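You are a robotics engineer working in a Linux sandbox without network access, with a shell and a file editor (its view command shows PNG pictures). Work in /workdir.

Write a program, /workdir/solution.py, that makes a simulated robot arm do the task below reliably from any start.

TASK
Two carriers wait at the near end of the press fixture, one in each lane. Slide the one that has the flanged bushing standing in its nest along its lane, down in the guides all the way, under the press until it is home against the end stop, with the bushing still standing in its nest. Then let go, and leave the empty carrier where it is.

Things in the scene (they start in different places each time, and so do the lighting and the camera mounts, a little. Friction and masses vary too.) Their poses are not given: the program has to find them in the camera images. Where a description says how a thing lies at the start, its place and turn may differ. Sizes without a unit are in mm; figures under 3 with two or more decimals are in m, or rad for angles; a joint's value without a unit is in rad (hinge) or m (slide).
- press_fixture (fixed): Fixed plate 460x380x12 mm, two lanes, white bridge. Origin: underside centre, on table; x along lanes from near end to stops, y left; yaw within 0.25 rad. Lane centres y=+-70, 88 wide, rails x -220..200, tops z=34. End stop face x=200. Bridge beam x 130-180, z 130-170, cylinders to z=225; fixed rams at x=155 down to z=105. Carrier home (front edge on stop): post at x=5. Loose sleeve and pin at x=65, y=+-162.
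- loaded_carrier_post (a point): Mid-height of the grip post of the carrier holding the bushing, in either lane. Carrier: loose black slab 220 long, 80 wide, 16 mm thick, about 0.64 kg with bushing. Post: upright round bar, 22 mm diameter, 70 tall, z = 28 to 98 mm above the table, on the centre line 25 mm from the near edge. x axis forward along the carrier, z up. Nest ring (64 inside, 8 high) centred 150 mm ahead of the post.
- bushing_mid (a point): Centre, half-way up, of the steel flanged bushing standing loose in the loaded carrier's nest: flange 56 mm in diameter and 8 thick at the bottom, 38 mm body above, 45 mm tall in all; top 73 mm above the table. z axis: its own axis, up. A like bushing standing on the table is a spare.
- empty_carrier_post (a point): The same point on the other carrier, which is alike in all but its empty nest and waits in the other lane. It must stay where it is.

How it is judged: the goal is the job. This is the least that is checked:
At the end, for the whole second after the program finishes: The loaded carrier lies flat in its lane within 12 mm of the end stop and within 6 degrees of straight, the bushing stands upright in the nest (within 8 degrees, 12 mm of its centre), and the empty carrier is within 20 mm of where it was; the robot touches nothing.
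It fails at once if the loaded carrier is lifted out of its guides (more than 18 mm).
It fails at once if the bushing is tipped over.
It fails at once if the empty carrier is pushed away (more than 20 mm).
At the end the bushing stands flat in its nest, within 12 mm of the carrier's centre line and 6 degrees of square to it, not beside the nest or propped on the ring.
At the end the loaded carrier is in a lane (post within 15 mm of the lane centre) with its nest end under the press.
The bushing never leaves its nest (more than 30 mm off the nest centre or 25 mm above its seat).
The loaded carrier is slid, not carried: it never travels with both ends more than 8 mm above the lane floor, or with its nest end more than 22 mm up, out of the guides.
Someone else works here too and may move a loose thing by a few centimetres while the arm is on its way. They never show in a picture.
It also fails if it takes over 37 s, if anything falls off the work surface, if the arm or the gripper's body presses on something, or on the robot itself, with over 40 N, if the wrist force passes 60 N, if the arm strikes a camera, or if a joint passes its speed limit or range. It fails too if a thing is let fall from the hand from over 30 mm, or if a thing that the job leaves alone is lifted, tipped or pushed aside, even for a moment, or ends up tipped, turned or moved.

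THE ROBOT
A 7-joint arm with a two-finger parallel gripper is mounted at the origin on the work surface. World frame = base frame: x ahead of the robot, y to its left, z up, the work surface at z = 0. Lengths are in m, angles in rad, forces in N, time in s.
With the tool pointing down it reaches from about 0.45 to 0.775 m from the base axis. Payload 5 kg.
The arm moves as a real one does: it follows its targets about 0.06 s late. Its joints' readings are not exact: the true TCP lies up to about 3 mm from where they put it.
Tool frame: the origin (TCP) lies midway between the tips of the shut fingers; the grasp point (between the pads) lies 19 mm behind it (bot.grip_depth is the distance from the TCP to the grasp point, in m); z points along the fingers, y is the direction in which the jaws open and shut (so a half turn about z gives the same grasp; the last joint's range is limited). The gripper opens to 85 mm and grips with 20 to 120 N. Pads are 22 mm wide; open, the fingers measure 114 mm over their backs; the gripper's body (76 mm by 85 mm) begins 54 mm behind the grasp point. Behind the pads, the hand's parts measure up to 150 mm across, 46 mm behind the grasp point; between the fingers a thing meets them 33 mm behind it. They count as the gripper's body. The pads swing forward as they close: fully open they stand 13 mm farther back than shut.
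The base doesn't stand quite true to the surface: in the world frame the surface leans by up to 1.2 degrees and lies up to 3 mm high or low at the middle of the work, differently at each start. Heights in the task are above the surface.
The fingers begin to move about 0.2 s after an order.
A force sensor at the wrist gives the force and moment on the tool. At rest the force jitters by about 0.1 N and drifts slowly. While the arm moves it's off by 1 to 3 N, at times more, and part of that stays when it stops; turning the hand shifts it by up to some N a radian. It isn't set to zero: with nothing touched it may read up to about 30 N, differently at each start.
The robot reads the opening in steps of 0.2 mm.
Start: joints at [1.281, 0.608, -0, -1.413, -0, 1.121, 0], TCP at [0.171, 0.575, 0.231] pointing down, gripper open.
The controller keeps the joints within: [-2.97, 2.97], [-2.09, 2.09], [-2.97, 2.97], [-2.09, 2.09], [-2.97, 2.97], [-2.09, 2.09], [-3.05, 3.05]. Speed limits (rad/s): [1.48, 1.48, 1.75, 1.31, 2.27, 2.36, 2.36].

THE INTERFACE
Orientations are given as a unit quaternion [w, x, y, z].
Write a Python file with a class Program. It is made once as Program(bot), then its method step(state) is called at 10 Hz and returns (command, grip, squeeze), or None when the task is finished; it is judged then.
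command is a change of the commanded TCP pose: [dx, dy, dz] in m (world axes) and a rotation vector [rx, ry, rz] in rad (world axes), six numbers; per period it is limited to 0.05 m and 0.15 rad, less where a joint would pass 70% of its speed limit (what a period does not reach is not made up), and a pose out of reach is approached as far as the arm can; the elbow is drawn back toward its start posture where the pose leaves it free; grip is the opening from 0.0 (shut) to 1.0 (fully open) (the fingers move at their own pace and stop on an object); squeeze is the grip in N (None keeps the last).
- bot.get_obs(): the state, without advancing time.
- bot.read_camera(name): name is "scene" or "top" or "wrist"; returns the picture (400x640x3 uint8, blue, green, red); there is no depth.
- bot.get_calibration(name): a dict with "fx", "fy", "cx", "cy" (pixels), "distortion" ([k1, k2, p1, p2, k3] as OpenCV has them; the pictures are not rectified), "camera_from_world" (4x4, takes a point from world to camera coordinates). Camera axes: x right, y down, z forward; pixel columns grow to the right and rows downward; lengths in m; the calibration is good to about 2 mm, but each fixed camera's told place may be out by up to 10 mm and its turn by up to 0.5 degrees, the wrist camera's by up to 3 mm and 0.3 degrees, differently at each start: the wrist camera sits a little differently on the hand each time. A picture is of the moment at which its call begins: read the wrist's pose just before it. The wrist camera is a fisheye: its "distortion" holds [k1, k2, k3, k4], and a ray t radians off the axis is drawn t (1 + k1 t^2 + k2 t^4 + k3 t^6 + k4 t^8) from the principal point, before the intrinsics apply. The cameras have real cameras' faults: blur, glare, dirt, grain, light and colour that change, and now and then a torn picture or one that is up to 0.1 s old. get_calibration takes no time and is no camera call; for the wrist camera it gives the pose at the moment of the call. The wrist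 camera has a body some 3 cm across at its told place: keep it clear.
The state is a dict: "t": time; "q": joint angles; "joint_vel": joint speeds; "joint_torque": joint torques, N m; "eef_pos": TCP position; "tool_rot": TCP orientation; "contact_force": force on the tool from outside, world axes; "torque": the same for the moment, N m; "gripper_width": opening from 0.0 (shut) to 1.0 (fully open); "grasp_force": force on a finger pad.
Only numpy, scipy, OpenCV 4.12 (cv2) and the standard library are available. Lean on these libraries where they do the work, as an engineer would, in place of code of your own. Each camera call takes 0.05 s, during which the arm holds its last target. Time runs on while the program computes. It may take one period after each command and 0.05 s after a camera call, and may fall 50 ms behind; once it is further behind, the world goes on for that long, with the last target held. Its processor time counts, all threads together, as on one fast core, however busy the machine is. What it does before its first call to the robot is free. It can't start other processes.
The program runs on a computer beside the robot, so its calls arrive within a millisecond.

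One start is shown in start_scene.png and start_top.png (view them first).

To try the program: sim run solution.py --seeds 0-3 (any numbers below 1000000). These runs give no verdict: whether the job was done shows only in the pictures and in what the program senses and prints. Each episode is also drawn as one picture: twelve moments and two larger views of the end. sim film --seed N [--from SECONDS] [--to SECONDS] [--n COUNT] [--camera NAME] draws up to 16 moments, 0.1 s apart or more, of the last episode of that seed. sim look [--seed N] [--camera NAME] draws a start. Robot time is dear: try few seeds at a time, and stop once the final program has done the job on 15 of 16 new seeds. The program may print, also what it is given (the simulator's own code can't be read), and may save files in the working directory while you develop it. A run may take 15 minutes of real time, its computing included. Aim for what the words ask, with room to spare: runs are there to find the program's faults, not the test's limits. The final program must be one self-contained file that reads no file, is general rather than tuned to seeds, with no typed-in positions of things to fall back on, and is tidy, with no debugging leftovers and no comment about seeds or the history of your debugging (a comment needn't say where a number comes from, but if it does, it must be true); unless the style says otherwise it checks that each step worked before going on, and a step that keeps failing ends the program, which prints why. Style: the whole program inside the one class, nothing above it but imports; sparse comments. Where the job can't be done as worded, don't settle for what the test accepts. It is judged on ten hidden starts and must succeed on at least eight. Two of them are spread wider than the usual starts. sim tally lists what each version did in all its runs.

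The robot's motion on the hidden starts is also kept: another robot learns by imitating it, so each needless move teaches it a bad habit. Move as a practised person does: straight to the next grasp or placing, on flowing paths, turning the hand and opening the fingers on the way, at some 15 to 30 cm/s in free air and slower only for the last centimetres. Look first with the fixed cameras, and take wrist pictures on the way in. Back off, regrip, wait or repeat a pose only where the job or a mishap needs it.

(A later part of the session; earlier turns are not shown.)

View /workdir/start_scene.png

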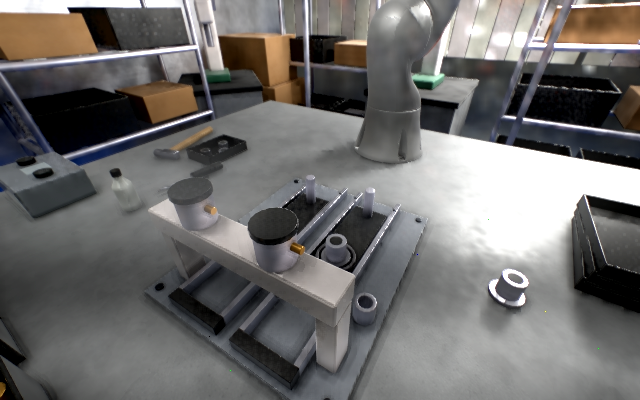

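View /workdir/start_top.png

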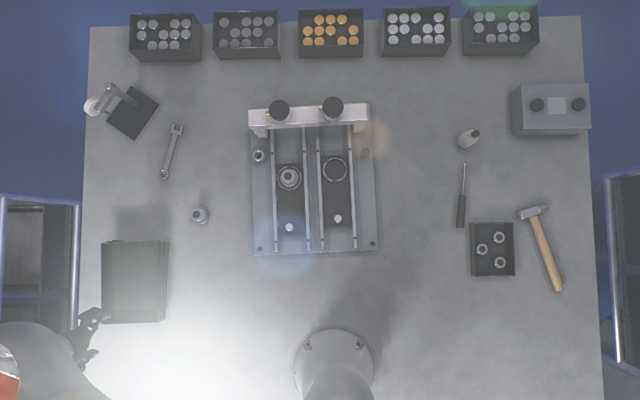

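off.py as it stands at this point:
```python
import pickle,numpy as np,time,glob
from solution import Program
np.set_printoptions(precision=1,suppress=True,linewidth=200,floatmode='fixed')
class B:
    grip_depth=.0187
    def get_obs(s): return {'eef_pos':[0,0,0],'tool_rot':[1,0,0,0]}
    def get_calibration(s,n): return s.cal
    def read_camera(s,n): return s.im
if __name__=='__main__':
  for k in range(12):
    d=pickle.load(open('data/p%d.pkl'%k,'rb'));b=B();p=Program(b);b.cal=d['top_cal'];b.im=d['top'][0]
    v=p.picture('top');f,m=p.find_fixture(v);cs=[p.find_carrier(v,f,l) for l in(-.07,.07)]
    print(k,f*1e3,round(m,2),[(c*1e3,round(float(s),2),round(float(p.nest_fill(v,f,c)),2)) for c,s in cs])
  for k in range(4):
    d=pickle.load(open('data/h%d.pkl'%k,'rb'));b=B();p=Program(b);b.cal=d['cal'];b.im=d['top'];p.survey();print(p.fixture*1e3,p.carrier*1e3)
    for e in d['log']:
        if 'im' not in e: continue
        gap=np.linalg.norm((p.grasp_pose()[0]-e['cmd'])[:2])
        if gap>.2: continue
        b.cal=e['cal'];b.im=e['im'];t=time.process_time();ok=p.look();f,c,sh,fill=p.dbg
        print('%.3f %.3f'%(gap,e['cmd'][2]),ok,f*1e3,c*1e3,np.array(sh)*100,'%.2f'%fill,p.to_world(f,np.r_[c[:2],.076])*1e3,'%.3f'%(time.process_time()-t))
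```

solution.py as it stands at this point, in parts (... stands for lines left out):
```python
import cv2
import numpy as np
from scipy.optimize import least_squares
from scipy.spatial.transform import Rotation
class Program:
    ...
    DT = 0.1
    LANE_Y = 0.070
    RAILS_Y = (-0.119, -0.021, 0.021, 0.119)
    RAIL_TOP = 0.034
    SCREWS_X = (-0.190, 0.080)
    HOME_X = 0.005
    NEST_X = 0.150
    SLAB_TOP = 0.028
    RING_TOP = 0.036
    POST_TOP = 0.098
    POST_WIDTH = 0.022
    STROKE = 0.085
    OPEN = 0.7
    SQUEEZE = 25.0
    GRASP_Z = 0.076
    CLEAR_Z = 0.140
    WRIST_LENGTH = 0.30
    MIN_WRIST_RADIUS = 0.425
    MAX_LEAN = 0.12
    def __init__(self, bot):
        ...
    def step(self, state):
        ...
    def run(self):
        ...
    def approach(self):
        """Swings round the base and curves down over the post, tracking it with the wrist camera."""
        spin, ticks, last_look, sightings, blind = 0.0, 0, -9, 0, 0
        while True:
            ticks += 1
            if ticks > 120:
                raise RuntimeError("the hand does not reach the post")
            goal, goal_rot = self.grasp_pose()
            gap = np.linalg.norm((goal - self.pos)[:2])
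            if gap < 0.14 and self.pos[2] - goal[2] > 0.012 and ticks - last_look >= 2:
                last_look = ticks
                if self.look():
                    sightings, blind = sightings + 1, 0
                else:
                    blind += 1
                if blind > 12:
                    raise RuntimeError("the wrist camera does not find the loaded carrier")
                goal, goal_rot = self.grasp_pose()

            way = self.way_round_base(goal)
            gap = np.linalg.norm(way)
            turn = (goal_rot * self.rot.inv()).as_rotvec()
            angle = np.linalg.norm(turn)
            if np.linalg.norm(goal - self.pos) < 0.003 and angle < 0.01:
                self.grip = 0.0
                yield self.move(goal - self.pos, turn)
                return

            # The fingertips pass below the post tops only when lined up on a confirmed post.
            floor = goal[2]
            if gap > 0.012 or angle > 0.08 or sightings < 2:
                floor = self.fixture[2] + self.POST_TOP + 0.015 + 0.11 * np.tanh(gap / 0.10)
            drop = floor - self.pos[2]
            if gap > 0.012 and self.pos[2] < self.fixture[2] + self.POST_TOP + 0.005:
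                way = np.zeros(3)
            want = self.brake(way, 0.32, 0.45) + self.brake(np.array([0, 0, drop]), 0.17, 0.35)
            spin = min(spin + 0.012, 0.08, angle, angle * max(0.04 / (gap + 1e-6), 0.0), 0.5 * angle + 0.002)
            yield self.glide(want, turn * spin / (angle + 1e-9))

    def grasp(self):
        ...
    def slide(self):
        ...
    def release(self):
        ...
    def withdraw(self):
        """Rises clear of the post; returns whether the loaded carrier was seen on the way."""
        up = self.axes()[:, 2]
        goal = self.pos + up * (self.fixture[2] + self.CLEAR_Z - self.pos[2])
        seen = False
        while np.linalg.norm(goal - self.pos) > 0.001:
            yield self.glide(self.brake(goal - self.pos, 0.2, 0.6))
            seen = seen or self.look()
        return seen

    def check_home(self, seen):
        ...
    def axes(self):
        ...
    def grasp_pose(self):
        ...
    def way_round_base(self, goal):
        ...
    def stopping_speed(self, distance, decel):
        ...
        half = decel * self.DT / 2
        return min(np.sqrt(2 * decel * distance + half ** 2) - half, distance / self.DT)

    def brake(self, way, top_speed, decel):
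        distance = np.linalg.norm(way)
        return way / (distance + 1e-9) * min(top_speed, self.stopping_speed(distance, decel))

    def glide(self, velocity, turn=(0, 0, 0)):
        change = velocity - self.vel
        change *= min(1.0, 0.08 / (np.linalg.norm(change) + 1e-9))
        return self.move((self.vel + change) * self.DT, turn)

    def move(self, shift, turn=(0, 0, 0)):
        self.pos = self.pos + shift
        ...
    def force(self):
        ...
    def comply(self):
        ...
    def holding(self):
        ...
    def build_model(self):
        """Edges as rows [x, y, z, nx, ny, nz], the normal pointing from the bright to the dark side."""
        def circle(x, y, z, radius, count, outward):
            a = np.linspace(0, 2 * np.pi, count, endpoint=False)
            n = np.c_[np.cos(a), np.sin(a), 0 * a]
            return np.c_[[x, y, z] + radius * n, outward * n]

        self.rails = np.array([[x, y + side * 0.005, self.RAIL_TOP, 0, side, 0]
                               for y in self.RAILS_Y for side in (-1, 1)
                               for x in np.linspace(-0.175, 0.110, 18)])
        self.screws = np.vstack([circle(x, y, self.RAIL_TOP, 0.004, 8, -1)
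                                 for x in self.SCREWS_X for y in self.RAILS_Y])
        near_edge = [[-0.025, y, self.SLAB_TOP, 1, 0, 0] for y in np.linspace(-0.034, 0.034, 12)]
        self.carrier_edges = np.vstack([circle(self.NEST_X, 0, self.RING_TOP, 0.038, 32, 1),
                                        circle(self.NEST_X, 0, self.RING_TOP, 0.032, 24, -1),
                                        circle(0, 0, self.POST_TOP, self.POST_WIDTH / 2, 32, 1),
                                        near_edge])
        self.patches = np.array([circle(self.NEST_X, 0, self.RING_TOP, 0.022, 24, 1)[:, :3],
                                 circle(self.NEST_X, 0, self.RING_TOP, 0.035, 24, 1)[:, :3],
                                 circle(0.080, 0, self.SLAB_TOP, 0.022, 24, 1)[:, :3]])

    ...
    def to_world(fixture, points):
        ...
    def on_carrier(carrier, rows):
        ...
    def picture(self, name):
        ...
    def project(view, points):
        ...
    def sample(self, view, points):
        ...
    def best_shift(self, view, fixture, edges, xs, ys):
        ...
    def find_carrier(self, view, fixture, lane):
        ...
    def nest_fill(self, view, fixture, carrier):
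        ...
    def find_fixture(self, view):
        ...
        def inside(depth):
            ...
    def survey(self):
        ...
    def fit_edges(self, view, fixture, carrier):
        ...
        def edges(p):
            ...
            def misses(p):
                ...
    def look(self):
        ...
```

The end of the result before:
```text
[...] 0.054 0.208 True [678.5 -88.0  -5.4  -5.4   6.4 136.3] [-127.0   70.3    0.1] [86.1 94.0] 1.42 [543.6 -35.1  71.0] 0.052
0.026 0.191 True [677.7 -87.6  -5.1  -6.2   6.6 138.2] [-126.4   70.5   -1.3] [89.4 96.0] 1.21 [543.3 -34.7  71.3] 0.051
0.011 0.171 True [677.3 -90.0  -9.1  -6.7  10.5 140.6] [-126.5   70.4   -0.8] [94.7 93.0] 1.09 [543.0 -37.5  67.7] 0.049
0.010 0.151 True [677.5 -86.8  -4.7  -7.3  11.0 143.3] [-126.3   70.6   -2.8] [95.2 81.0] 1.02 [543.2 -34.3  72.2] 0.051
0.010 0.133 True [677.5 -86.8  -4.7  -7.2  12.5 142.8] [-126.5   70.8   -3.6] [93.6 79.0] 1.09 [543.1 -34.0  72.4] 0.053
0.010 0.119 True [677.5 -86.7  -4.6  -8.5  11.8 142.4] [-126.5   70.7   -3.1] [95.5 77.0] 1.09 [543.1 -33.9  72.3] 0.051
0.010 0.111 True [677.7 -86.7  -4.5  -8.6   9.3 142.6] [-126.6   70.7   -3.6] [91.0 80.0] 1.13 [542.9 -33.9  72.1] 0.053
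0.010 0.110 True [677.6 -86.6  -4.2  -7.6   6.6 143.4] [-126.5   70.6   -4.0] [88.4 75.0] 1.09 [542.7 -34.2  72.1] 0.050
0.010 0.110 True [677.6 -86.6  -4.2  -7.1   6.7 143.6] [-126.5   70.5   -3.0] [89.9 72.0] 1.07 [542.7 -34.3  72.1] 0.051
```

```bash
cd /workdir; python3 - <<'E'
s=open('solution.py').read()
s=s.replace("spin, ticks, last_look, sightings, blind = 0.0, 0, -9, 0, 0","ticks, last_look, sightings, blind = 0, -9, 0, 0")
s=s.replace("""            spin = min(spin + 0.012, 0.08, angle, angle * max(0.04 / (gap + 1e-6), 0.0), 0.5 * angle + 0.002)
            yield self.glide(want, turn * spin / (angle + 1e-9))
""","""            shift = self.ease(want)
            share = 0.5 if gap < 0.012 else min(0.5, 1.2 * np.linalg.norm(shift[:2]) / gap)
            yield self.move(shift, turn * min(share, 0.08 / (angle + 1e-9)))
""")
s=s.replace("yield self.glide(self.brake(goal - self.pos, 0.2, 0.6))","yield self.move(self.ease(self.brake(goal - self.pos, 0.2, 0.6)))")
s=s.replace("def glide(self, velocity, turn=(0, 0, 0)):\n","def ease(self, velocity):\n        \"\"\"This period's shift toward the wanted velocity, within the acceleration limit.\"\"\"\n")
s=s.replace("return self.move((self.vel + change) * self.DT, turn)","return (self.vel + change) * self.DT")
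s=s.replace("""        self.patches = np.array([circle(self.NEST_X, 0, self.RING_TOP, 0.022, 24, 1)[:, :3],
                                 circle(self.NEST_X, 0, self.RING_TOP, 0.035, 24, 1)[:, :3],
                                 circle(0.080, 0, self.SLAB_TOP, 0.022, 24, 1)[:, :3]])
""","""        # Near halves of the flange and the ring, and a piece of bare slab.
        self.patches = np.array([circle(self.NEST_X, 0, self.RING_TOP, 0.022, 32, 1),
                                 circle(self.NEST_X, 0, self.RING_TOP, 0.035, 32, 1),
                                 circle(0.100, 0, self.SLAB_TOP, 0.022, 32, 1)])[:, 8:25, :3]
""")
open('solution.py','w').write(s)
E
cat > wrap.txt <<'E'

import pickle
Base=Program
class Program(Base):
    def __init__(s,bot):
        s.L=[];s.P=[];s.ph='';s.V=[]
        s.tag='%05d'%int(abs(bot.get_calibration('top')['camera_from_world'][0,3])*1e7%1e5)
        super().__init__(bot)
    def picture(s,n):
        t=s.bot.get_obs()['t'];v=super().picture(n);s.P.append((t,n,{k:(x.astype('u1') if k=='gray' else x) for k,x in v.items()}));return v
    def fit_edges(s,v,f,c):
        r=super().fit_edges(v,f,c);s.V.append((s.P[-1][0],*r,s.nest_fill(v,r[0],r[1])));return r
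    def step(s,st):
        p=s.pos.copy();r=super().step(st)
        g=s.job.gi_yieldfrom
        s.L.append(dict(st=st,pos=p,r=r,ph=g.__name__ if g else '',fix=None if s.fixture is None else s.fixture.copy(),car=None if s.carrier is None else s.carrier.copy(),tare=getattr(s,'tare',None)))
        if r is None:
            pickle.dump((s.L,s.P,s.V),open('data/r%s.pkl'%s.tag,'wb'))
            c=np.array([v[2] for v in s.V]+[[0,0,0]])[:-1]*1e3
            print(s.tag,'x',c[:,0].round().astype(int).tolist(),'minshare',[round(float(min(v[3])),2) for v in s.V],'fill',[round(float(v[4]),1) for v in s.V][-3:],'last',c[-1:].round(1))
        return r
E
cat > show.py <<'E'
import pickle,sys,numpy as np
from scipy.spatial.transform import Rotation as R
np.set_printoptions(precision=1,suppress=True,linewidth=200,floatmode='fixed',sign=' ')
L,P,V=pickle.load(open('data/r%s.pkl'%sys.argv[1],'rb'))
t0=float(sys.argv[2]) if len(sys.argv)>2 else 0
f=L[-1]['fix'];A=R.from_euler('xyz',f[3:]).as_matrix()
for e in L:
    s=e['st']
    if s['t']<t0: continue
    print('%.2f %-8s'%(s['t'],e['ph']),(s['eef_pos']-f[:3])@A*1e3,'err',(s['eef_pos']-e['pos'])@A*1e3,'F',(s['contact_force']-(e['tare'] if e['tare'] is not None else 0))@A,'w%.1f g%.0f'%(s['gripper_width']*85,s['grasp_force']),'' if e['r'] is None else (e['r'][0][:3]@A*1e3,round(float(np.linalg.norm(e['r'][0][3:])),3)))
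for v in V: print('%.2f'%v[0],v[1]*1e3,v[2]*1e3,np.array(v[3])*100,round(float(v[4]),2))
E
cat solution.py wrap.txt > dev.py; sim run dev.py --seeds 0-1; for f in data/r*.pkl; do python3 show.py ${f:6:5}; done
```

```text
seed 0: ran (8.3 s, 0.1 s of it while the program computed)
  peaks (forces smoothed over 0.04 s; joint_speed as a share of its limit): {'wrist_N': 18.15, 'joint_speed': 0.38}
  printed:
    The loaded carrier is home.
    43921 x [-134, -133, -133, -133, -133, 7, 4] minshare [0.68, 0.74, 0.9, 0.88, 0.76, 0.7, 0.56] fill [1.4, 1.3, 1.7] last [[  4.4 -72.    9.3]]
seed 1: ran (8.11 s, 0.11 s of it while the program computed)
  peaks (forces smoothed over 0.04 s; joint_speed as a share of its limit): {'wrist_N': 18.46, 'joint_speed': 0.44}
  printed:
    The loaded carrier is home.
    86814 x [-131, -131, -132, -132, -133, 7, 5] minshare [0.54, 0.59, 0.56, 0.73, 0.64, 0.68, 0.54] fill [0.8, 0.8, 0.6] last [[  5.3 -70.9   5.9]]
seed 0 drawn, picture: /workdir/pics/film_18_0.png
seed 1 drawn, picture: /workdir/pics/film_18_1.png
2 run
0.00 approach [-528.4  469.5  222.8] err [ 0.0  0.0  0.0] F [  2.5   9.5 -15.0] w85.0 g0 (array([ 7.6, -1.9, -1.4]), 0.017)
0.25 approach [-524.5  468.5  222.0] err [-3.8  1.0  0.7] F [  2.0   9.8 -15.2] w85.0 g0 (array([15.3, -4.0, -2.7]), 0.034)
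0.35 approach [-512.8  465.5  219.9] err [-7.3  1.9  1.2] F [  1.5  11.4 -14.1] w85.0 g0 (array([22.8, -6.5, -3.2]), 0.052)
0.45 approach [-493.4  460.3  216.9] err [-10.8   3.2   1.4] F [  2.2  10.1 -14.2] w72.8 g0 (array([29.7, -9.9, -0.8]), 0.068)
0.55 approach [-466.8  451.9  215.0] err [-13.8   4.8   0.2] F [  1.8  10.6 -16.9] w60.0 g0 (array([ 29.7, -11.9,   0.5]), 0.07)
0.65 approach [-436.9  440.9  214.9] err [-13.6   5.7  -0.3] F [  1.8  11.3 -14.9] w59.5 g0 (array([ 29.0, -13.6,   0.3]), 0.07)
0.75 approach [-407.5  428.1  215.3] err [-13.1   6.4  -0.1] F [  1.1   8.5 -14.2] w59.5 g0 (array([ 28.1, -15.3,   0.3]), 0.07)
0.85 approach [-378.9  413.6  215.6] err [-12.7   7.2  -0.1] F [  3.5   8.8 -14.8] w59.5 g0 (array([ 27.2, -16.9,   0.3]), 0.07)
0.95 approach [-351.3  397.4  215.9] err [-12.3   7.9  -0.1] F [  2.4   8.7 -15.9] w59.5 g0 (array([ 26.1, -18.5,   0.3]), 0.07)
1.05 approach [-324.7  379.7  216.3] err [-11.8   8.6  -0.2] F [  2.9  10.1 -14.9] w59.5 g0 (array([ 25.0, -20.0,   0.4]), 0.07)
1.15 approach [-299.1  360.4  216.6] err [-11.2   9.3  -0.2] F [  3.7  10.0 -15.2] w59.5 g0 (array([ 23.7, -21.5,   0.4]), 0.07)
1.25 approach [-274.8  339.6  217.0] err [-10.7  10.0  -0.2] F [  2.7   9.7 -14.8] w59.5 g0 (array([ 22.4, -22.9,   0.4]), 0.07)
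1.35 approach [-251.8  317.3  217.4] err [-10.0  10.6  -0.2] F [  2.3  10.5 -16.8] w59.5 g0 (array([ 20.9, -24.2,   0.4]), 0.069)
1.45 approach [-230.3  293.7  217.8] err [-9.3 11.2 -0.2] F [  3.4   8.4 -15.3] w59.5 g0 (array([ 19.3, -25.5,   0.4]), 0.069)
1.55 approach [-210.2  268.7  218.2] err [-8.6 11.8 -0.2] F [  2.9  10.5 -14.9] w59.5 g0 (array([ 17.6, -26.7,   0.4]), 0.069)
1.65 approach [-191.8  242.6  218.6] err [-7.8 12.3 -0.2] F [  3.6  10.7 -14.2] w59.5 g0 (array([ 15.8, -27.8,   0.3]), 0.068)
1.75 approach [-175.2  215.2  219.0] err [-7.0 12.8 -0.1] F [  3.1  10.5 -15.7] w59.5 g0 (array([ 13.9, -28.8,   0.2]), 0.068)
1.85 approach [-160.4  186.9  219.2] err [-6.1 13.3 -0.1] F [  4.5   9.3 -15.7] w59.5 g0 (array([ 11.9, -29.7,  -0.2]), 0.067)
1.95 approach [-147.5  157.5  219.2] err [-5.1 13.7  0.1] F [  5.2   9.9 -15.8] w59.5 g0 (array([  9.8, -30.5,  -0.8]), 0.066)
2.05 approach [-136.8  127.4  218.7] err [-4.1 14.0  0.4] F [  5.2   9.8 -14.8] w59.5 g0 (array([  7.5, -31.1,  -2.1]), 0.065)
2.15 approach [-128.2   96.5  217.2] err [-3.1 14.3  1.0] F [  2.7   9.9 -15.6] w59.5 g0 (array([  5.2, -31.6,  -3.8]), 0.063)
2.25 approach [-121.9   65.1  214.2] err [-2.0 14.5  1.8] F [  4.2   9.2 -13.9] w59.5 g0 (array([  1.1, -31.4,  -5.9]), 0.055)
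2.40 approach [-119.0   33.9  209.2] err [-0.1 14.7  2.7] F [  3.7  11.0 -15.8] w59.5 g0 (array([ -1.3, -26.6,  -8.7]), 0.045)
2.50 approach [-119.2    4.7  201.8] err [  0.9  12.1   4.0] F [  3.3   8.4 -15.5] w59.5 g0 (array([ -2.6, -21.8, -11.1]), 0.035)
2.65 approach [-121.1  -19.1  191.8] err [  1.5  10.2   5.1] F [  4.2  10.4 -14.5] w59.5 g0 (array([ -3.1, -17.0, -13.0]), 0.025)
2.75 approach [-124.1  -38.5  179.7] err [ 1.6  7.8  6.0] F [  3.9   9.5 -16.0] w59.5 g0 (array([ -3.1, -12.1, -14.1]), 0.014)
2.90 approach [-127.1  -52.8  166.0] err [ 1.7  5.6  6.5] F [  4.5   9.3 -13.9] w59.5 g0 (array([ -2.3,  -7.6, -16.9]), 0.007)
3.00 approach [-129.9  -62.5  150.4] err [ 1.2  3.5  7.8] F [  3.3   7.1 -14.6] w59.5 g0 (array([ -1.3,  -3.3, -17.0]), 0.004)
3.15 approach [-131.5  -67.7  133.5] err [ 0.9  1.5  7.8] F [  3.9   9.2 -14.4] w59.5 g0 (array([  0.0,  -0.3, -17.0]), 0.002)
3.25 approach [-132.3  -69.4  116.5] err [ 0.1  0.1  7.9] F [  3.6   8.3 -14.5] w59.5 g0 (array([ -0.1,  -0.6, -17.0]), 0.003)
3.40 approach [-132.2  -69.8   99.5] err [ 0.4  0.3  7.8] F [  3.0   8.3 -13.5] w59.5 g0 (array([  0.0,  -0.2, -13.9]), 0.002)
3.50 approach [-132.5  -70.2   84.2] err [ 0.0  0.1  6.4] F [  3.6   9.3 -15.8] w59.5 g0 (array([  0.0,  -0.0, -10.4]), 0.001)
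3.65 approach [-132.4  -70.3   72.2] err [ 0.1 -0.0  4.7] F [  3.1   8.7 -14.8] w59.5 g0 (array([ 0.0, -0.1, -6.9]), 0.001)
3.75 approach [-132.5  -70.4   63.7] err [-0.0  0.0  3.1] F [  3.2   8.9 -15.8] w59.5 g0 (array([ 0.0, -0.1, -3.3]), 0.0)
3.85 approach [-132.5  -70.5   58.8] err [-0.1 -0.0  1.4] F [  3.5   8.5 -15.0] w59.5 g0 (array([-0.0,  0.0, -0.0]), 0.0)
3.95 grasp    [-132.6  -70.5   57.2] err [-0.1 -0.0 -0.1] F [ 0.0  0.0  0.0] w59.5 g0 (array([ 0.0,  0.0,  0.0]), 0.0)
4.05 grasp    [-132.5  -70.5   57.3] err [-0.0 -0.0 -0.0] F [-0.0 -0.1  0.2] w59.5 g0 (array([ 0.0,  0.0,  0.0]), 0.0)
4.15 grasp    [-132.5  -70.5   57.3] err [-0.0 -0.0 -0.0] F [-0.2  0.2  0.3] w46.4 g0 (array([ 0.0,  0.0,  0.0]), 0.0)
4.25 grasp    [-132.5  -70.5   57.3] err [-0.0 -0.0 -0.0] F [ 0.0  0.2  0.2] w31.5 g0 (array([ 0.0,  0.0,  0.0]), 0.0)
4.35 grasp    [-132.4  -70.5   57.4] err [ 0.0 -0.0  0.1] F [-1.6 -0.0  6.6] w21.3 g24 (array([-0.0,  0.0,  0.1]), 0.0)
4.45 slide    [-132.5  -70.4   57.4] err [-0.0  0.0 -0.0] F [-0.5  0.6  0.3] w21.3 g24 (array([ 4.0, -0.0,  0.0]), 0.0)
4.55 slide    [-130.5  -70.4   57.4] err [-2.1  0.0 -0.0] F [-1.3  0.6 -0.8] w21.3 g24 (array([ 8.0, -0.0, -0.0]), 0.0)
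4.65 slide    [-124.4  -70.6   57.4] err [-3.9 -0.1 -0.0] F [-1.1 -0.1 -1.4] w21.3 g24 (array([12.0, -0.0, -0.1]), 0.0)
4.75 slide    [-114.3  -70.5   57.3] err [-5.8  0.0 -0.1] F [-1.3 -1.0 -1.3] w21.3 g24 (array([16.0, -0.0, -0.1]), 0.0)
4.85 slide    [-100.0  -70.5   57.3] err [-7.6 -0.0 -0.1] F [-0.7 -0.8 -2.7] w21.3 g25 (array([16.0, -0.0, -0.1]), 0.0)
4.95 slide    [-83.9 -70.5  57.2] err [-7.5  0.1 -0.0] F [-0.4  0.1 -2.5] w21.3 g25 (array([16.0, -0.0, -0.1]), 0.0)
5.05 slide    [-67.9 -70.5  57.1] err [-7.5  0.0 -0.0] F [-0.7 -0.4 -2.5] w21.3 g25 (array([16.0, -0.0, -0.1]), 0.0)
5.15 slide    [-51.9 -70.5  57.0] err [-7.4  0.0 -0.0] F [-2.6 -1.0 -2.0] w21.3 g25 (array([15.1, -0.0, -0.1]), 0.0)
5.25 slide    [-36.4 -70.5  56.9] err [-7.0  0.0 -0.0] F [-0.9 -1.7 -0.3] w21.3 g25 (array([12.1, -0.0, -0.0]), 0.0)
5.35 slide    [-22.9 -70.5  56.9] err [-5.6  0.0 -0.1] F [-0.7  0.1 -0.5] w21.3 g25 (array([ 9.1, -0.0, -0.0]), 0.0)
5.45 slide    [-12.4 -70.5  56.9] err [-4.2 -0.0 -0.0] F [-1.5 -0.3  1.0] w21.3 g25 (array([ 6.1, -0.0,  0.0]), 0.0)
5.55 slide    [ -5.0 -70.6  56.9] err [-2.8 -0.0 -0.1] F [-1.2  0.2  0.8] w21.3 g25 (array([ 3.1, -0.0,  0.0]), 0.0)
5.65 slide    [ -0.5 -70.6  56.8] err [-1.5 -0.0 -0.1] F [-1.6 -0.1 -0.1] w21.3 g25 (array([ 1.5, -0.0, -0.0]), 0.0)
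5.75 slide    [  1.6 -70.6  56.8] err [-0.8 -0.0 -0.1] F [-0.8 -0.3 -0.5] w21.3 g25 (array([ 1.5, -0.0, -0.0]), 0.0)
5.85 slide    [  3.1 -70.6  56.8] err [-0.8 -0.0 -0.1] F [-1.1  0.0 -0.7] w21.3 g25 (array([ 1.5, -0.0, -0.0]), 0.0)
5.95 slide    [  4.6 -70.6  56.8] err [-0.8 -0.0 -0.0] F [-0.8 -0.1  0.1] w21.3 g25 (array([ 1.5, -0.0,  0.0]), 0.0)
6.05 slide    [  5.7 -70.5  56.8] err [-1.2  0.0 -0.1] F [-12.8   0.4   9.9] w21.3 g25 (array([-0.5,  0.0, -0.0]), 0.0)
6.15 release  [  5.7 -70.5  56.8] err [-0.7  0.1 -0.1] F [-11.6   0.8   9.2] w21.3 g26 (array([ 0.0,  0.0,  0.0]), 0.0)
6.25 release  [  5.7 -70.5  56.8] err [-0.8  0.1 -0.1] F [-10.0   1.1   7.3] w21.3 g25 (array([ 0.0,  0.0,  0.0]), 0.0)
6.35 withdraw [  6.4 -70.5  56.9] err [-0.0  0.0  0.0] F [ 0.1  0.4  0.3] w34.4 g0 (array([-0.0,  0.0,  8.0]), 0.0)
6.45 withdraw [  6.2 -70.6  61.0] err [-0.2 -0.0 -3.9] F [-0.1  0.3 -0.6] w49.4 g0 (array([-0.0,  0.0, 16.0]), 0.0)
6.60 withdraw [  6.2 -70.6  73.2] err [-0.3 -0.0 -7.6] F [-0.1 -0.8 -1.2] w59.5 g0 (array([-0.0,  0.0, 20.0]), 0.0)
6.70 withdraw [  6.4 -70.5  91.5] err [-0.1  0.0 -9.4] F [ 1.9  0.3  0.5] w59.5 g0 (array([-0.0,  0.0, 19.2]), 0.0)
6.80 withdraw [  6.5 -70.5 111.2] err [ 0.1  0.0 -8.8] F [-0.1 -0.4 -0.3] w59.5 g0 (array([-0.0,  0.0, 13.2]), 0.0)
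6.90 withdraw [  6.6 -70.5 127.4] err [ 0.2  0.0 -5.9] F [-0.2 -0.4  2.1] w59.5 g0 (array([-0.0,  0.0,  7.2]), 0.0)
7.00          [  6.6 -70.5 137.4] err [ 0.2  0.0 -3.1] F [ 0.0  0.1  0.3] w59.5 g0 
2.25 [ 575.5   -3.8   -1.8    1.7   -1.2 -237.3] [-133.8  -70.5   -0.5] [ 68.3  86.0] 1.36
2.50 [ 574.7   -3.6   -0.9    4.5    0.2 -241.3] [-133.1  -70.9    2.8] [ 74.0  89.0] 1.64
2.75 [ 574.0   -3.3    0.0   16.7    1.6 -242.2] [-132.8  -70.2    1.2] [ 91.3  90.0] 1.44
3.00 [ 573.8   -2.9   -0.0   14.7    3.0 -240.0] [-132.9  -70.4    1.8] [ 94.6  88.0] 1.49
3.25 [ 573.3   -2.4    0.1   16.0    3.4 -238.1] [-132.8  -70.4    1.8] [ 88.8  76.0] 1.45
3.50 [ 573.0   -2.7    0.5   15.3    1.9 -239.6] [  7.0 -70.6   3.9] [ 78.9  69.8] 1.29
6.45 [ 574.4   -3.2    0.1   19.2   -8.0 -235.5] [  4.4 -72.0   9.3] [ 55.8  76.5] 1.74
0.00 approach [-356.2  543.7  225.8] err [ 0.0  0.0  0.0] F [-0.6 -8.7 -3.8] w85.0 g0 (array([ 6.4, -4.6, -1.3]), 0.014)
0.26 approach [-352.9  541.4  225.1] err [-3.1  2.3  0.6] F [-0.6 -7.8 -4.2] w85.0 g0 (array([12.7, -9.4, -2.4]), 0.028)
0.36 approach [-343.2  534.2  223.2] err [-6.1  4.5  1.1] F [-1.4 -8.2 -4.1] w85.0 g0 (array([ 18.8, -14.6,  -2.8]), 0.041)
0.46 approach [-327.1  522.1  220.5] err [-8.8  7.0  1.3] F [-1.4 -7.9 -3.7] w72.8 g0 (array([ 23.8, -20.3,  -0.3]), 0.054)
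0.56 approach [-305.5  504.4  219.0] err [-11.0   9.6   0.1] F [ 0.5 -7.1 -2.8] w60.0 g0 (array([ 23.1, -22.2,   0.9]), 0.055)
0.66 approach [-281.9  482.9  219.3] err [-10.5  10.3  -0.5] F [ 0.0 -8.1 -4.7] w59.5 g0 (array([ 21.8, -23.4,   0.6]), 0.055)
0.76 approach [-259.4  460.1  220.1] err [-9.8 10.9 -0.3] F [-0.1 -7.5 -5.6] w59.5 g0 (array([ 20.4, -24.6,   0.6]), 0.055)
0.86 approach [-238.3  436.0  220.7] err [-9.2 11.4 -0.3] F [-1.4 -7.8 -4.9] w59.5 g0 (array([ 19.0, -25.7,   0.6]), 0.054)
0.96 approach [-218.7  410.7  221.3] err [-8.5 11.9 -0.3] F [ 0.6 -8.7 -4.8] w59.5 g0 (array([ 17.5, -26.8,   0.6]), 0.054)
1.06 approach [-200.5  384.4  221.9] err [-7.8 12.4 -0.3] F [-2.0 -8.6 -3.1] w59.5 g0 (array([ 15.9, -27.7,   0.5]), 0.054)
1.16 approach [-183.8  357.1  222.4] err [-7.1 12.8 -0.2] F [-1.8 -8.8 -5.3] w59.5 g0 (array([ 14.3, -28.6,   0.5]), 0.053)
1.26 approach [-168.7  328.9  222.9] err [-6.3 13.2 -0.2] F [-0.2 -7.4 -4.1] w59.5 g0 (array([ 12.6, -29.4,   0.4]), 0.052)
1.36 approach [-155.3  299.9  223.4] err [-5.5 13.5 -0.2] F [ 0.1 -8.2 -3.1] w59.5 g0 (array([ 10.9, -30.1,   0.4]), 0.052)
1.46 approach [-143.6  270.1  223.8] err [-4.7 13.8 -0.2] F [ 0.4 -7.0 -4.9] w59.5 g0 (array([  9.0, -30.7,   0.3]), 0.051)
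1.56 approach [-133.8  239.6  224.1] err [-3.9 14.1 -0.1] F [-0.9 -7.9 -3.7] w59.5 g0 (array([  7.2, -31.2,   0.1]), 0.05)
1.66 approach [-125.7  208.6  224.3] err [-3.0 14.3 -0.0] F [-0.7 -6.7 -4.8] w59.5 g0 (array([  5.2, -31.6,  -0.2]), 0.05)
1.76 approach [-119.6  177.2  224.2] err [-2.1 14.5  0.1] F [-1.7 -8.3 -3.9] w59.5 g0 (array([  3.3, -31.8,  -0.8]), 0.049)
1.86 approach [-115.4  145.5  223.7] err [-1.2 14.6  0.4] F [-0.7 -7.5 -1.0] w59.5 g0 (array([  1.3, -32.0,  -1.9]), 0.047)
1.96 approach [-113.2  113.5  222.3] err [-0.3 14.6  0.9] F [-0.5 -8.1 -4.0] w59.5 g0 (array([ -0.8, -32.0,  -3.6]), 0.046)
2.06 approach [-113.0   81.5  219.5] err [  0.7  14.6   1.7] F [-1.7 -7.9 -3.8] w59.5 g0 (array([ -0.7, -32.0,  -6.3]), 0.04)
2.21 approach [-113.7   50.0  214.5] err [  0.7  15.2   3.0] F [ 1.0 -4.6 -4.0] w59.5 g0 (array([ -2.6, -29.1,  -7.8]), 0.035)
2.31 approach [-115.6   19.1  207.3] err [  1.5  13.3   3.6] F [ 0.4 -8.8 -2.9] w59.5 g0 (array([ -3.9, -24.2, -10.2]), 0.027)
2.46 approach [-118.8   -7.1  198.3] err [  2.1  11.3   4.8] F [-0.7 -6.7 -3.4] w59.5 g0 (array([ -4.2, -19.5, -12.3]), 0.02)
2.56 approach [-123.0  -29.0  186.9] err [ 2.1  8.8  5.7] F [-0.5 -7.8 -4.7] w59.5 g0 (array([ -3.8, -15.0, -13.7]), 0.012)
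2.71 approach [-126.9  -45.9  173.9] err [ 2.1  6.9  6.4] F [-0.6 -8.2 -2.4] w59.5 g0 (array([ -3.1, -10.5, -14.2]), 0.006)
2.81 approach [-130.6  -58.6  159.8] err [ 1.5  4.7  6.6] F [-1.2 -8.9 -2.7] w59.5 g0 (array([ -2.4,  -6.0, -17.0]), 0.004)
2.96 approach [-133.1  -66.7  144.2] err [ 1.4  2.7  7.9] F [-1.8 -8.2 -2.5] w59.5 g0 (array([ -0.3,  -1.4, -17.0]), 0.002)
3.06 approach [-134.6  -70.2  127.1] err [ 0.2  0.5  7.9] F [-1.6 -9.2 -4.1] w59.5 g0 (array([  0.0,   0.5, -17.0]), 0.003)
3.21 approach [-134.5  -70.6  110.2] err [ 0.3 -0.3  7.9] F [ 0.2 -9.1 -4.0] w59.5 g0 (array([  0.3,  -0.1, -16.4]), 0.001)
3.31 approach [-134.5  -70.3   93.4] err [-0.0  0.1  7.6] F [-1.3 -7.6 -4.1] w59.5 g0 (array([  1.3,  -0.6, -12.5]), 0.006)
3.46 approach [-133.7  -70.8   79.1] err [-0.5  0.2  5.8] F [-1.2 -8.6 -2.2] w59.5 g0 (array([ 0.2, -0.1, -9.0]), 0.003)
3.56 approach [-133.1  -71.0   68.5] err [-0.1  0.0  4.1] F [-1.3 -8.4 -4.5] w59.5 g0 (array([ 0.1, -0.0, -5.5]), 0.001)
3.66 approach [-133.0  -71.0   61.3] err [-0.1  0.1  2.4] F [-1.3 -8.4 -4.6] w59.5 g0 (array([ 0.0, -0.0, -1.6]), 0.001)
3.76 grasp    [-133.0  -71.0   57.9] err [-0.1  0.0  0.6] F [ 0.0  0.0  0.0] w59.5 g0 (array([ 0.0,  0.0,  0.0]), 0.0)
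3.86 grasp    [-132.9  -71.1   57.2] err [-0.0  0.0 -0.1] F [-0.1  0.3  0.4] w59.5 g0 (array([ 0.0,  0.0,  0.0]), 0.0)
3.96 grasp    [-132.9  -71.1   57.3] err [-0.0  0.0 -0.0] F [-0.3  0.3  0.5] w46.4 g0 (array([ 0.0,  0.0,  0.0]), 0.0)
4.06 grasp    [-132.9  -71.1   57.3] err [ 0.0 -0.0  0.0] F [-0.1  0.3  0.4] w31.5 g0 (array([ 0.0,  0.0,  0.0]), 0.0)
4.16 grasp    [-132.9  -71.1   57.4] err [ 0.0  0.0  0.1] F [-1.5  0.7  3.9] w21.3 g25 (array([-0.0, -0.0,  0.0]), 0.0)
4.26 slide    [-132.9  -71.1   57.4] err [ 0.0 -0.0  0.1] F [-1.0  0.6  3.1] w21.3 g25 (array([ 4.0, -0.0,  0.0]), 0.0)
4.36 slide    [-130.9  -71.1   57.4] err [-2.0 -0.0  0.1] F [-2.7 -0.0  4.2] w21.3 g25 (array([ 8.0, -0.0,  0.0]), 0.0)
4.46 slide    [-124.8  -71.1   57.4] err [-3.9 -0.0  0.0] F [-2.7 -0.4  3.0] w21.3 g25 (array([12.0, -0.0,  0.0]), 0.0)
4.56 slide    [-114.6  -71.2   57.4] err [-5.7 -0.0  0.0] F [-2.0 -0.3  3.2] w21.3 g25 (array([16.0, -0.1,  0.0]), 0.0)
4.66 slide    [-100.4  -71.2   57.4] err [-7.5  0.0 -0.0] F [-1.4 -0.9  0.0] w21.3 g24 (array([16.0, -0.1,  0.0]), 0.0)
4.76 slide    [-84.3 -71.2  57.4] err [-7.4  0.0 -0.0] F [-1.7 -1.0  1.5] w21.3 g25 (array([16.0, -0.1,  0.0]), 0.0)
4.86 slide    [-68.3 -71.3  57.4] err [-7.4 -0.0 -0.0] F [-1.6 -0.0  1.9] w21.3 g25 (array([16.0, -0.1,  0.0]), 0.0)
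4.96 slide    [-52.3 -71.4  57.4] err [-7.4 -0.0 -0.0] F [-3.2 -1.0  1.8] w21.3 g25 (array([15.1, -0.0,  0.0]), 0.0)
5.06 slide    [-36.7 -71.4  57.4] err [-6.9 -0.0  0.0] F [-3.2  0.1  2.5] w21.3 g25 (array([12.1, -0.0,  0.0]), 0.0)
5.16 slide    [-23.2 -71.4  57.4] err [-5.5 -0.0  0.0] F [-2.6 -0.8  3.6] w21.3 g25 (array([ 9.1, -0.0,  0.0]), 0.0)
5.26 slide    [-12.7 -71.5  57.5] err [-4.1  0.0  0.1] F [-2.6  0.6  4.1] w21.3 g25 (array([ 6.1, -0.0,  0.0]), 0.0)
5.36 slide    [ -5.3 -71.5  57.5] err [-2.8 -0.0  0.0] F [-2.7 -0.8  4.6] w21.3 g25 (array([ 3.1, -0.0,  0.1]), 0.0)
5.46 slide    [ -0.8 -71.5  57.5] err [-1.4 -0.0  0.0] F [-2.4 -0.5  3.4] w21.3 g25 (array([ 1.5, -0.0,  0.0]), 0.0)
5.56 slide    [  1.4 -71.5  57.5] err [-0.7  0.0  0.0] F [-1.7 -0.4  2.8] w21.3 g25 (array([ 1.5, -0.0,  0.0]), 0.0)
5.66 slide    [  2.8 -71.5  57.5] err [-0.8 -0.0 -0.0] F [-2.5 -0.1  2.4] w21.3 g25 (array([ 1.5, -0.0,  0.0]), 0.0)
5.76 slide    [  4.3 -71.5  57.5] err [-0.8 -0.0  0.0] F [-2.5 -0.1  2.4] w21.3 g25 (array([ 1.5, -0.0,  0.0]), 0.0)
5.86 slide    [  5.5 -71.5  57.5] err [-1.2 -0.0 -0.0] F [-14.0  -0.3  10.4] w21.3 g25 (array([-0.5,  0.0, -0.0]), 0.0)
5.96 release  [  5.5 -71.5  57.5] err [-0.6 -0.0 -0.0] F [-13.1   0.1  10.2] w21.3 g25 (array([ 0.0,  0.0,  0.0]), 0.0)
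6.06 release  [  5.5 -71.5  57.5] err [-0.6 -0.0 -0.0] F [-11.1  -0.1   8.1] w21.3 g25 (array([ 0.0,  0.0,  0.0]), 0.0)
6.16 withdraw [  6.1 -71.5  57.6] err [-0.0 -0.0  0.0] F [-0.4 -0.2  0.8] w34.4 g0 (array([-0.0, -0.0,  8.0]), 0.0)
6.26 withdraw [  5.9 -71.5  61.6] err [-0.2  0.0 -3.9] F [-0.3  0.4  0.7] w49.4 g0 (array([-0.0, -0.0, 16.0]), 0.0)
6.41 withdraw [  5.8 -71.4  73.8] err [-0.3  0.1 -7.7] F [ 0.2  0.4  0.3] w59.5 g0 (array([-0.0, -0.0, 20.0]), 0.0)
6.51 withdraw [  6.1 -71.5  92.1] err [-0.1  0.0 -9.4] F [ 0.2 -0.8  0.5] w59.5 g0 (array([-0.0, -0.0, 18.9]), 0.0)
6.61 withdraw [  6.2 -71.5 111.8] err [ 0.1 -0.0 -8.6] F [-0.4 -0.1 -0.0] w59.5 g0 (array([-0.0, -0.0, 12.9]), 0.0)
6.71 withdraw [  6.3 -71.5 127.6] err [ 0.2 -0.0 -5.7] F [-1.7 -1.3  2.2] w59.5 g0 (array([-0.0, -0.0,  6.9]), 0.0)
6.81          [  6.3 -71.5 137.3] err [ 0.2 -0.0 -2.9] F [ 0.1  0.2  0.5] w59.5 g0 
2.06 [636.7 122.3  -5.5  13.2   3.4 218.1] [-131.0  -69.0   17.8] [ 54.3  73.0] 1.3
2.31 [636.6 122.9  -5.1  13.3   4.3 219.7] [-131.5  -68.1    7.2] [ 59.1  72.0] 1.27
2.56 [635.8 124.5  -6.1  15.5  12.1 220.7] [-131.6  -68.7   -1.7] [ 56.2  78.0] 1.1
2.81 [635.7 125.5  -5.8   7.6  20.4 223.7] [-132.3  -69.5   -2.7] [ 84.8  73.0] 0.88
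3.06 [635.6 126.1  -5.9   7.2  21.0 228.0] [-132.7  -69.7   -2.7] [ 91.7  64.0] 0.82
3.31 [635.2 125.9  -5.5   5.2  21.0 226.8] [  6.9 -71.1   8.1] [ 84.2  68.0] 0.75
6.26 [636.4 125.9  -5.1   7.9  12.5 228.4] [  5.3 -70.9   5.9] [ 54.3  61.2] 0.63
```

View /workdir/pics/film_18_1.png

```bash
cd /workdir; cat > ov.py <<'E'
import pickle,sys,numpy as np,cv2
from off import *
p=Program(B());o=[]
for a in sys.argv[1:]:
    tag,i=a.split(':');L,P,V=pickle.load(open('data/r%s.pkl'%tag,'rb'));W=[x for x in P if x[1]=='wrist'];i=int(i)
    v=W[i][2];_,f,c,sh,fill=V[i];im=cv2.resize(cv2.cvtColor(v['gray'],8),None,fx=1.5,fy=1.5)
    for rows,col in((np.vstack([p.rails,p.screws]),(0,255,0)),(p.on_carrier(c,p.carrier_edges),(0,0,255))):
        for u in p.project(v,p.to_world(f,rows[:,:3])): cv2.circle(im,tuple(int(round(x)) for x in (u+.5)*1.5-.5),1,col,-1)
    cv2.putText(im,'%s %.2f %.2f %.2f'%(a,*sh,fill),(10,30),0,.8,(0,255,255),2);o.append(im)
if len(o)%2:o.append(o[0]*0)
cv2.imwrite('pics/ov.png',np.vstack([np.hstack(o[i:i+2]) for i in range(0,len(o),2)]))
E
python3 ov.py 86814:1 86814:4 86814:6 43921:6
```

View /workdir/pics/ov.png

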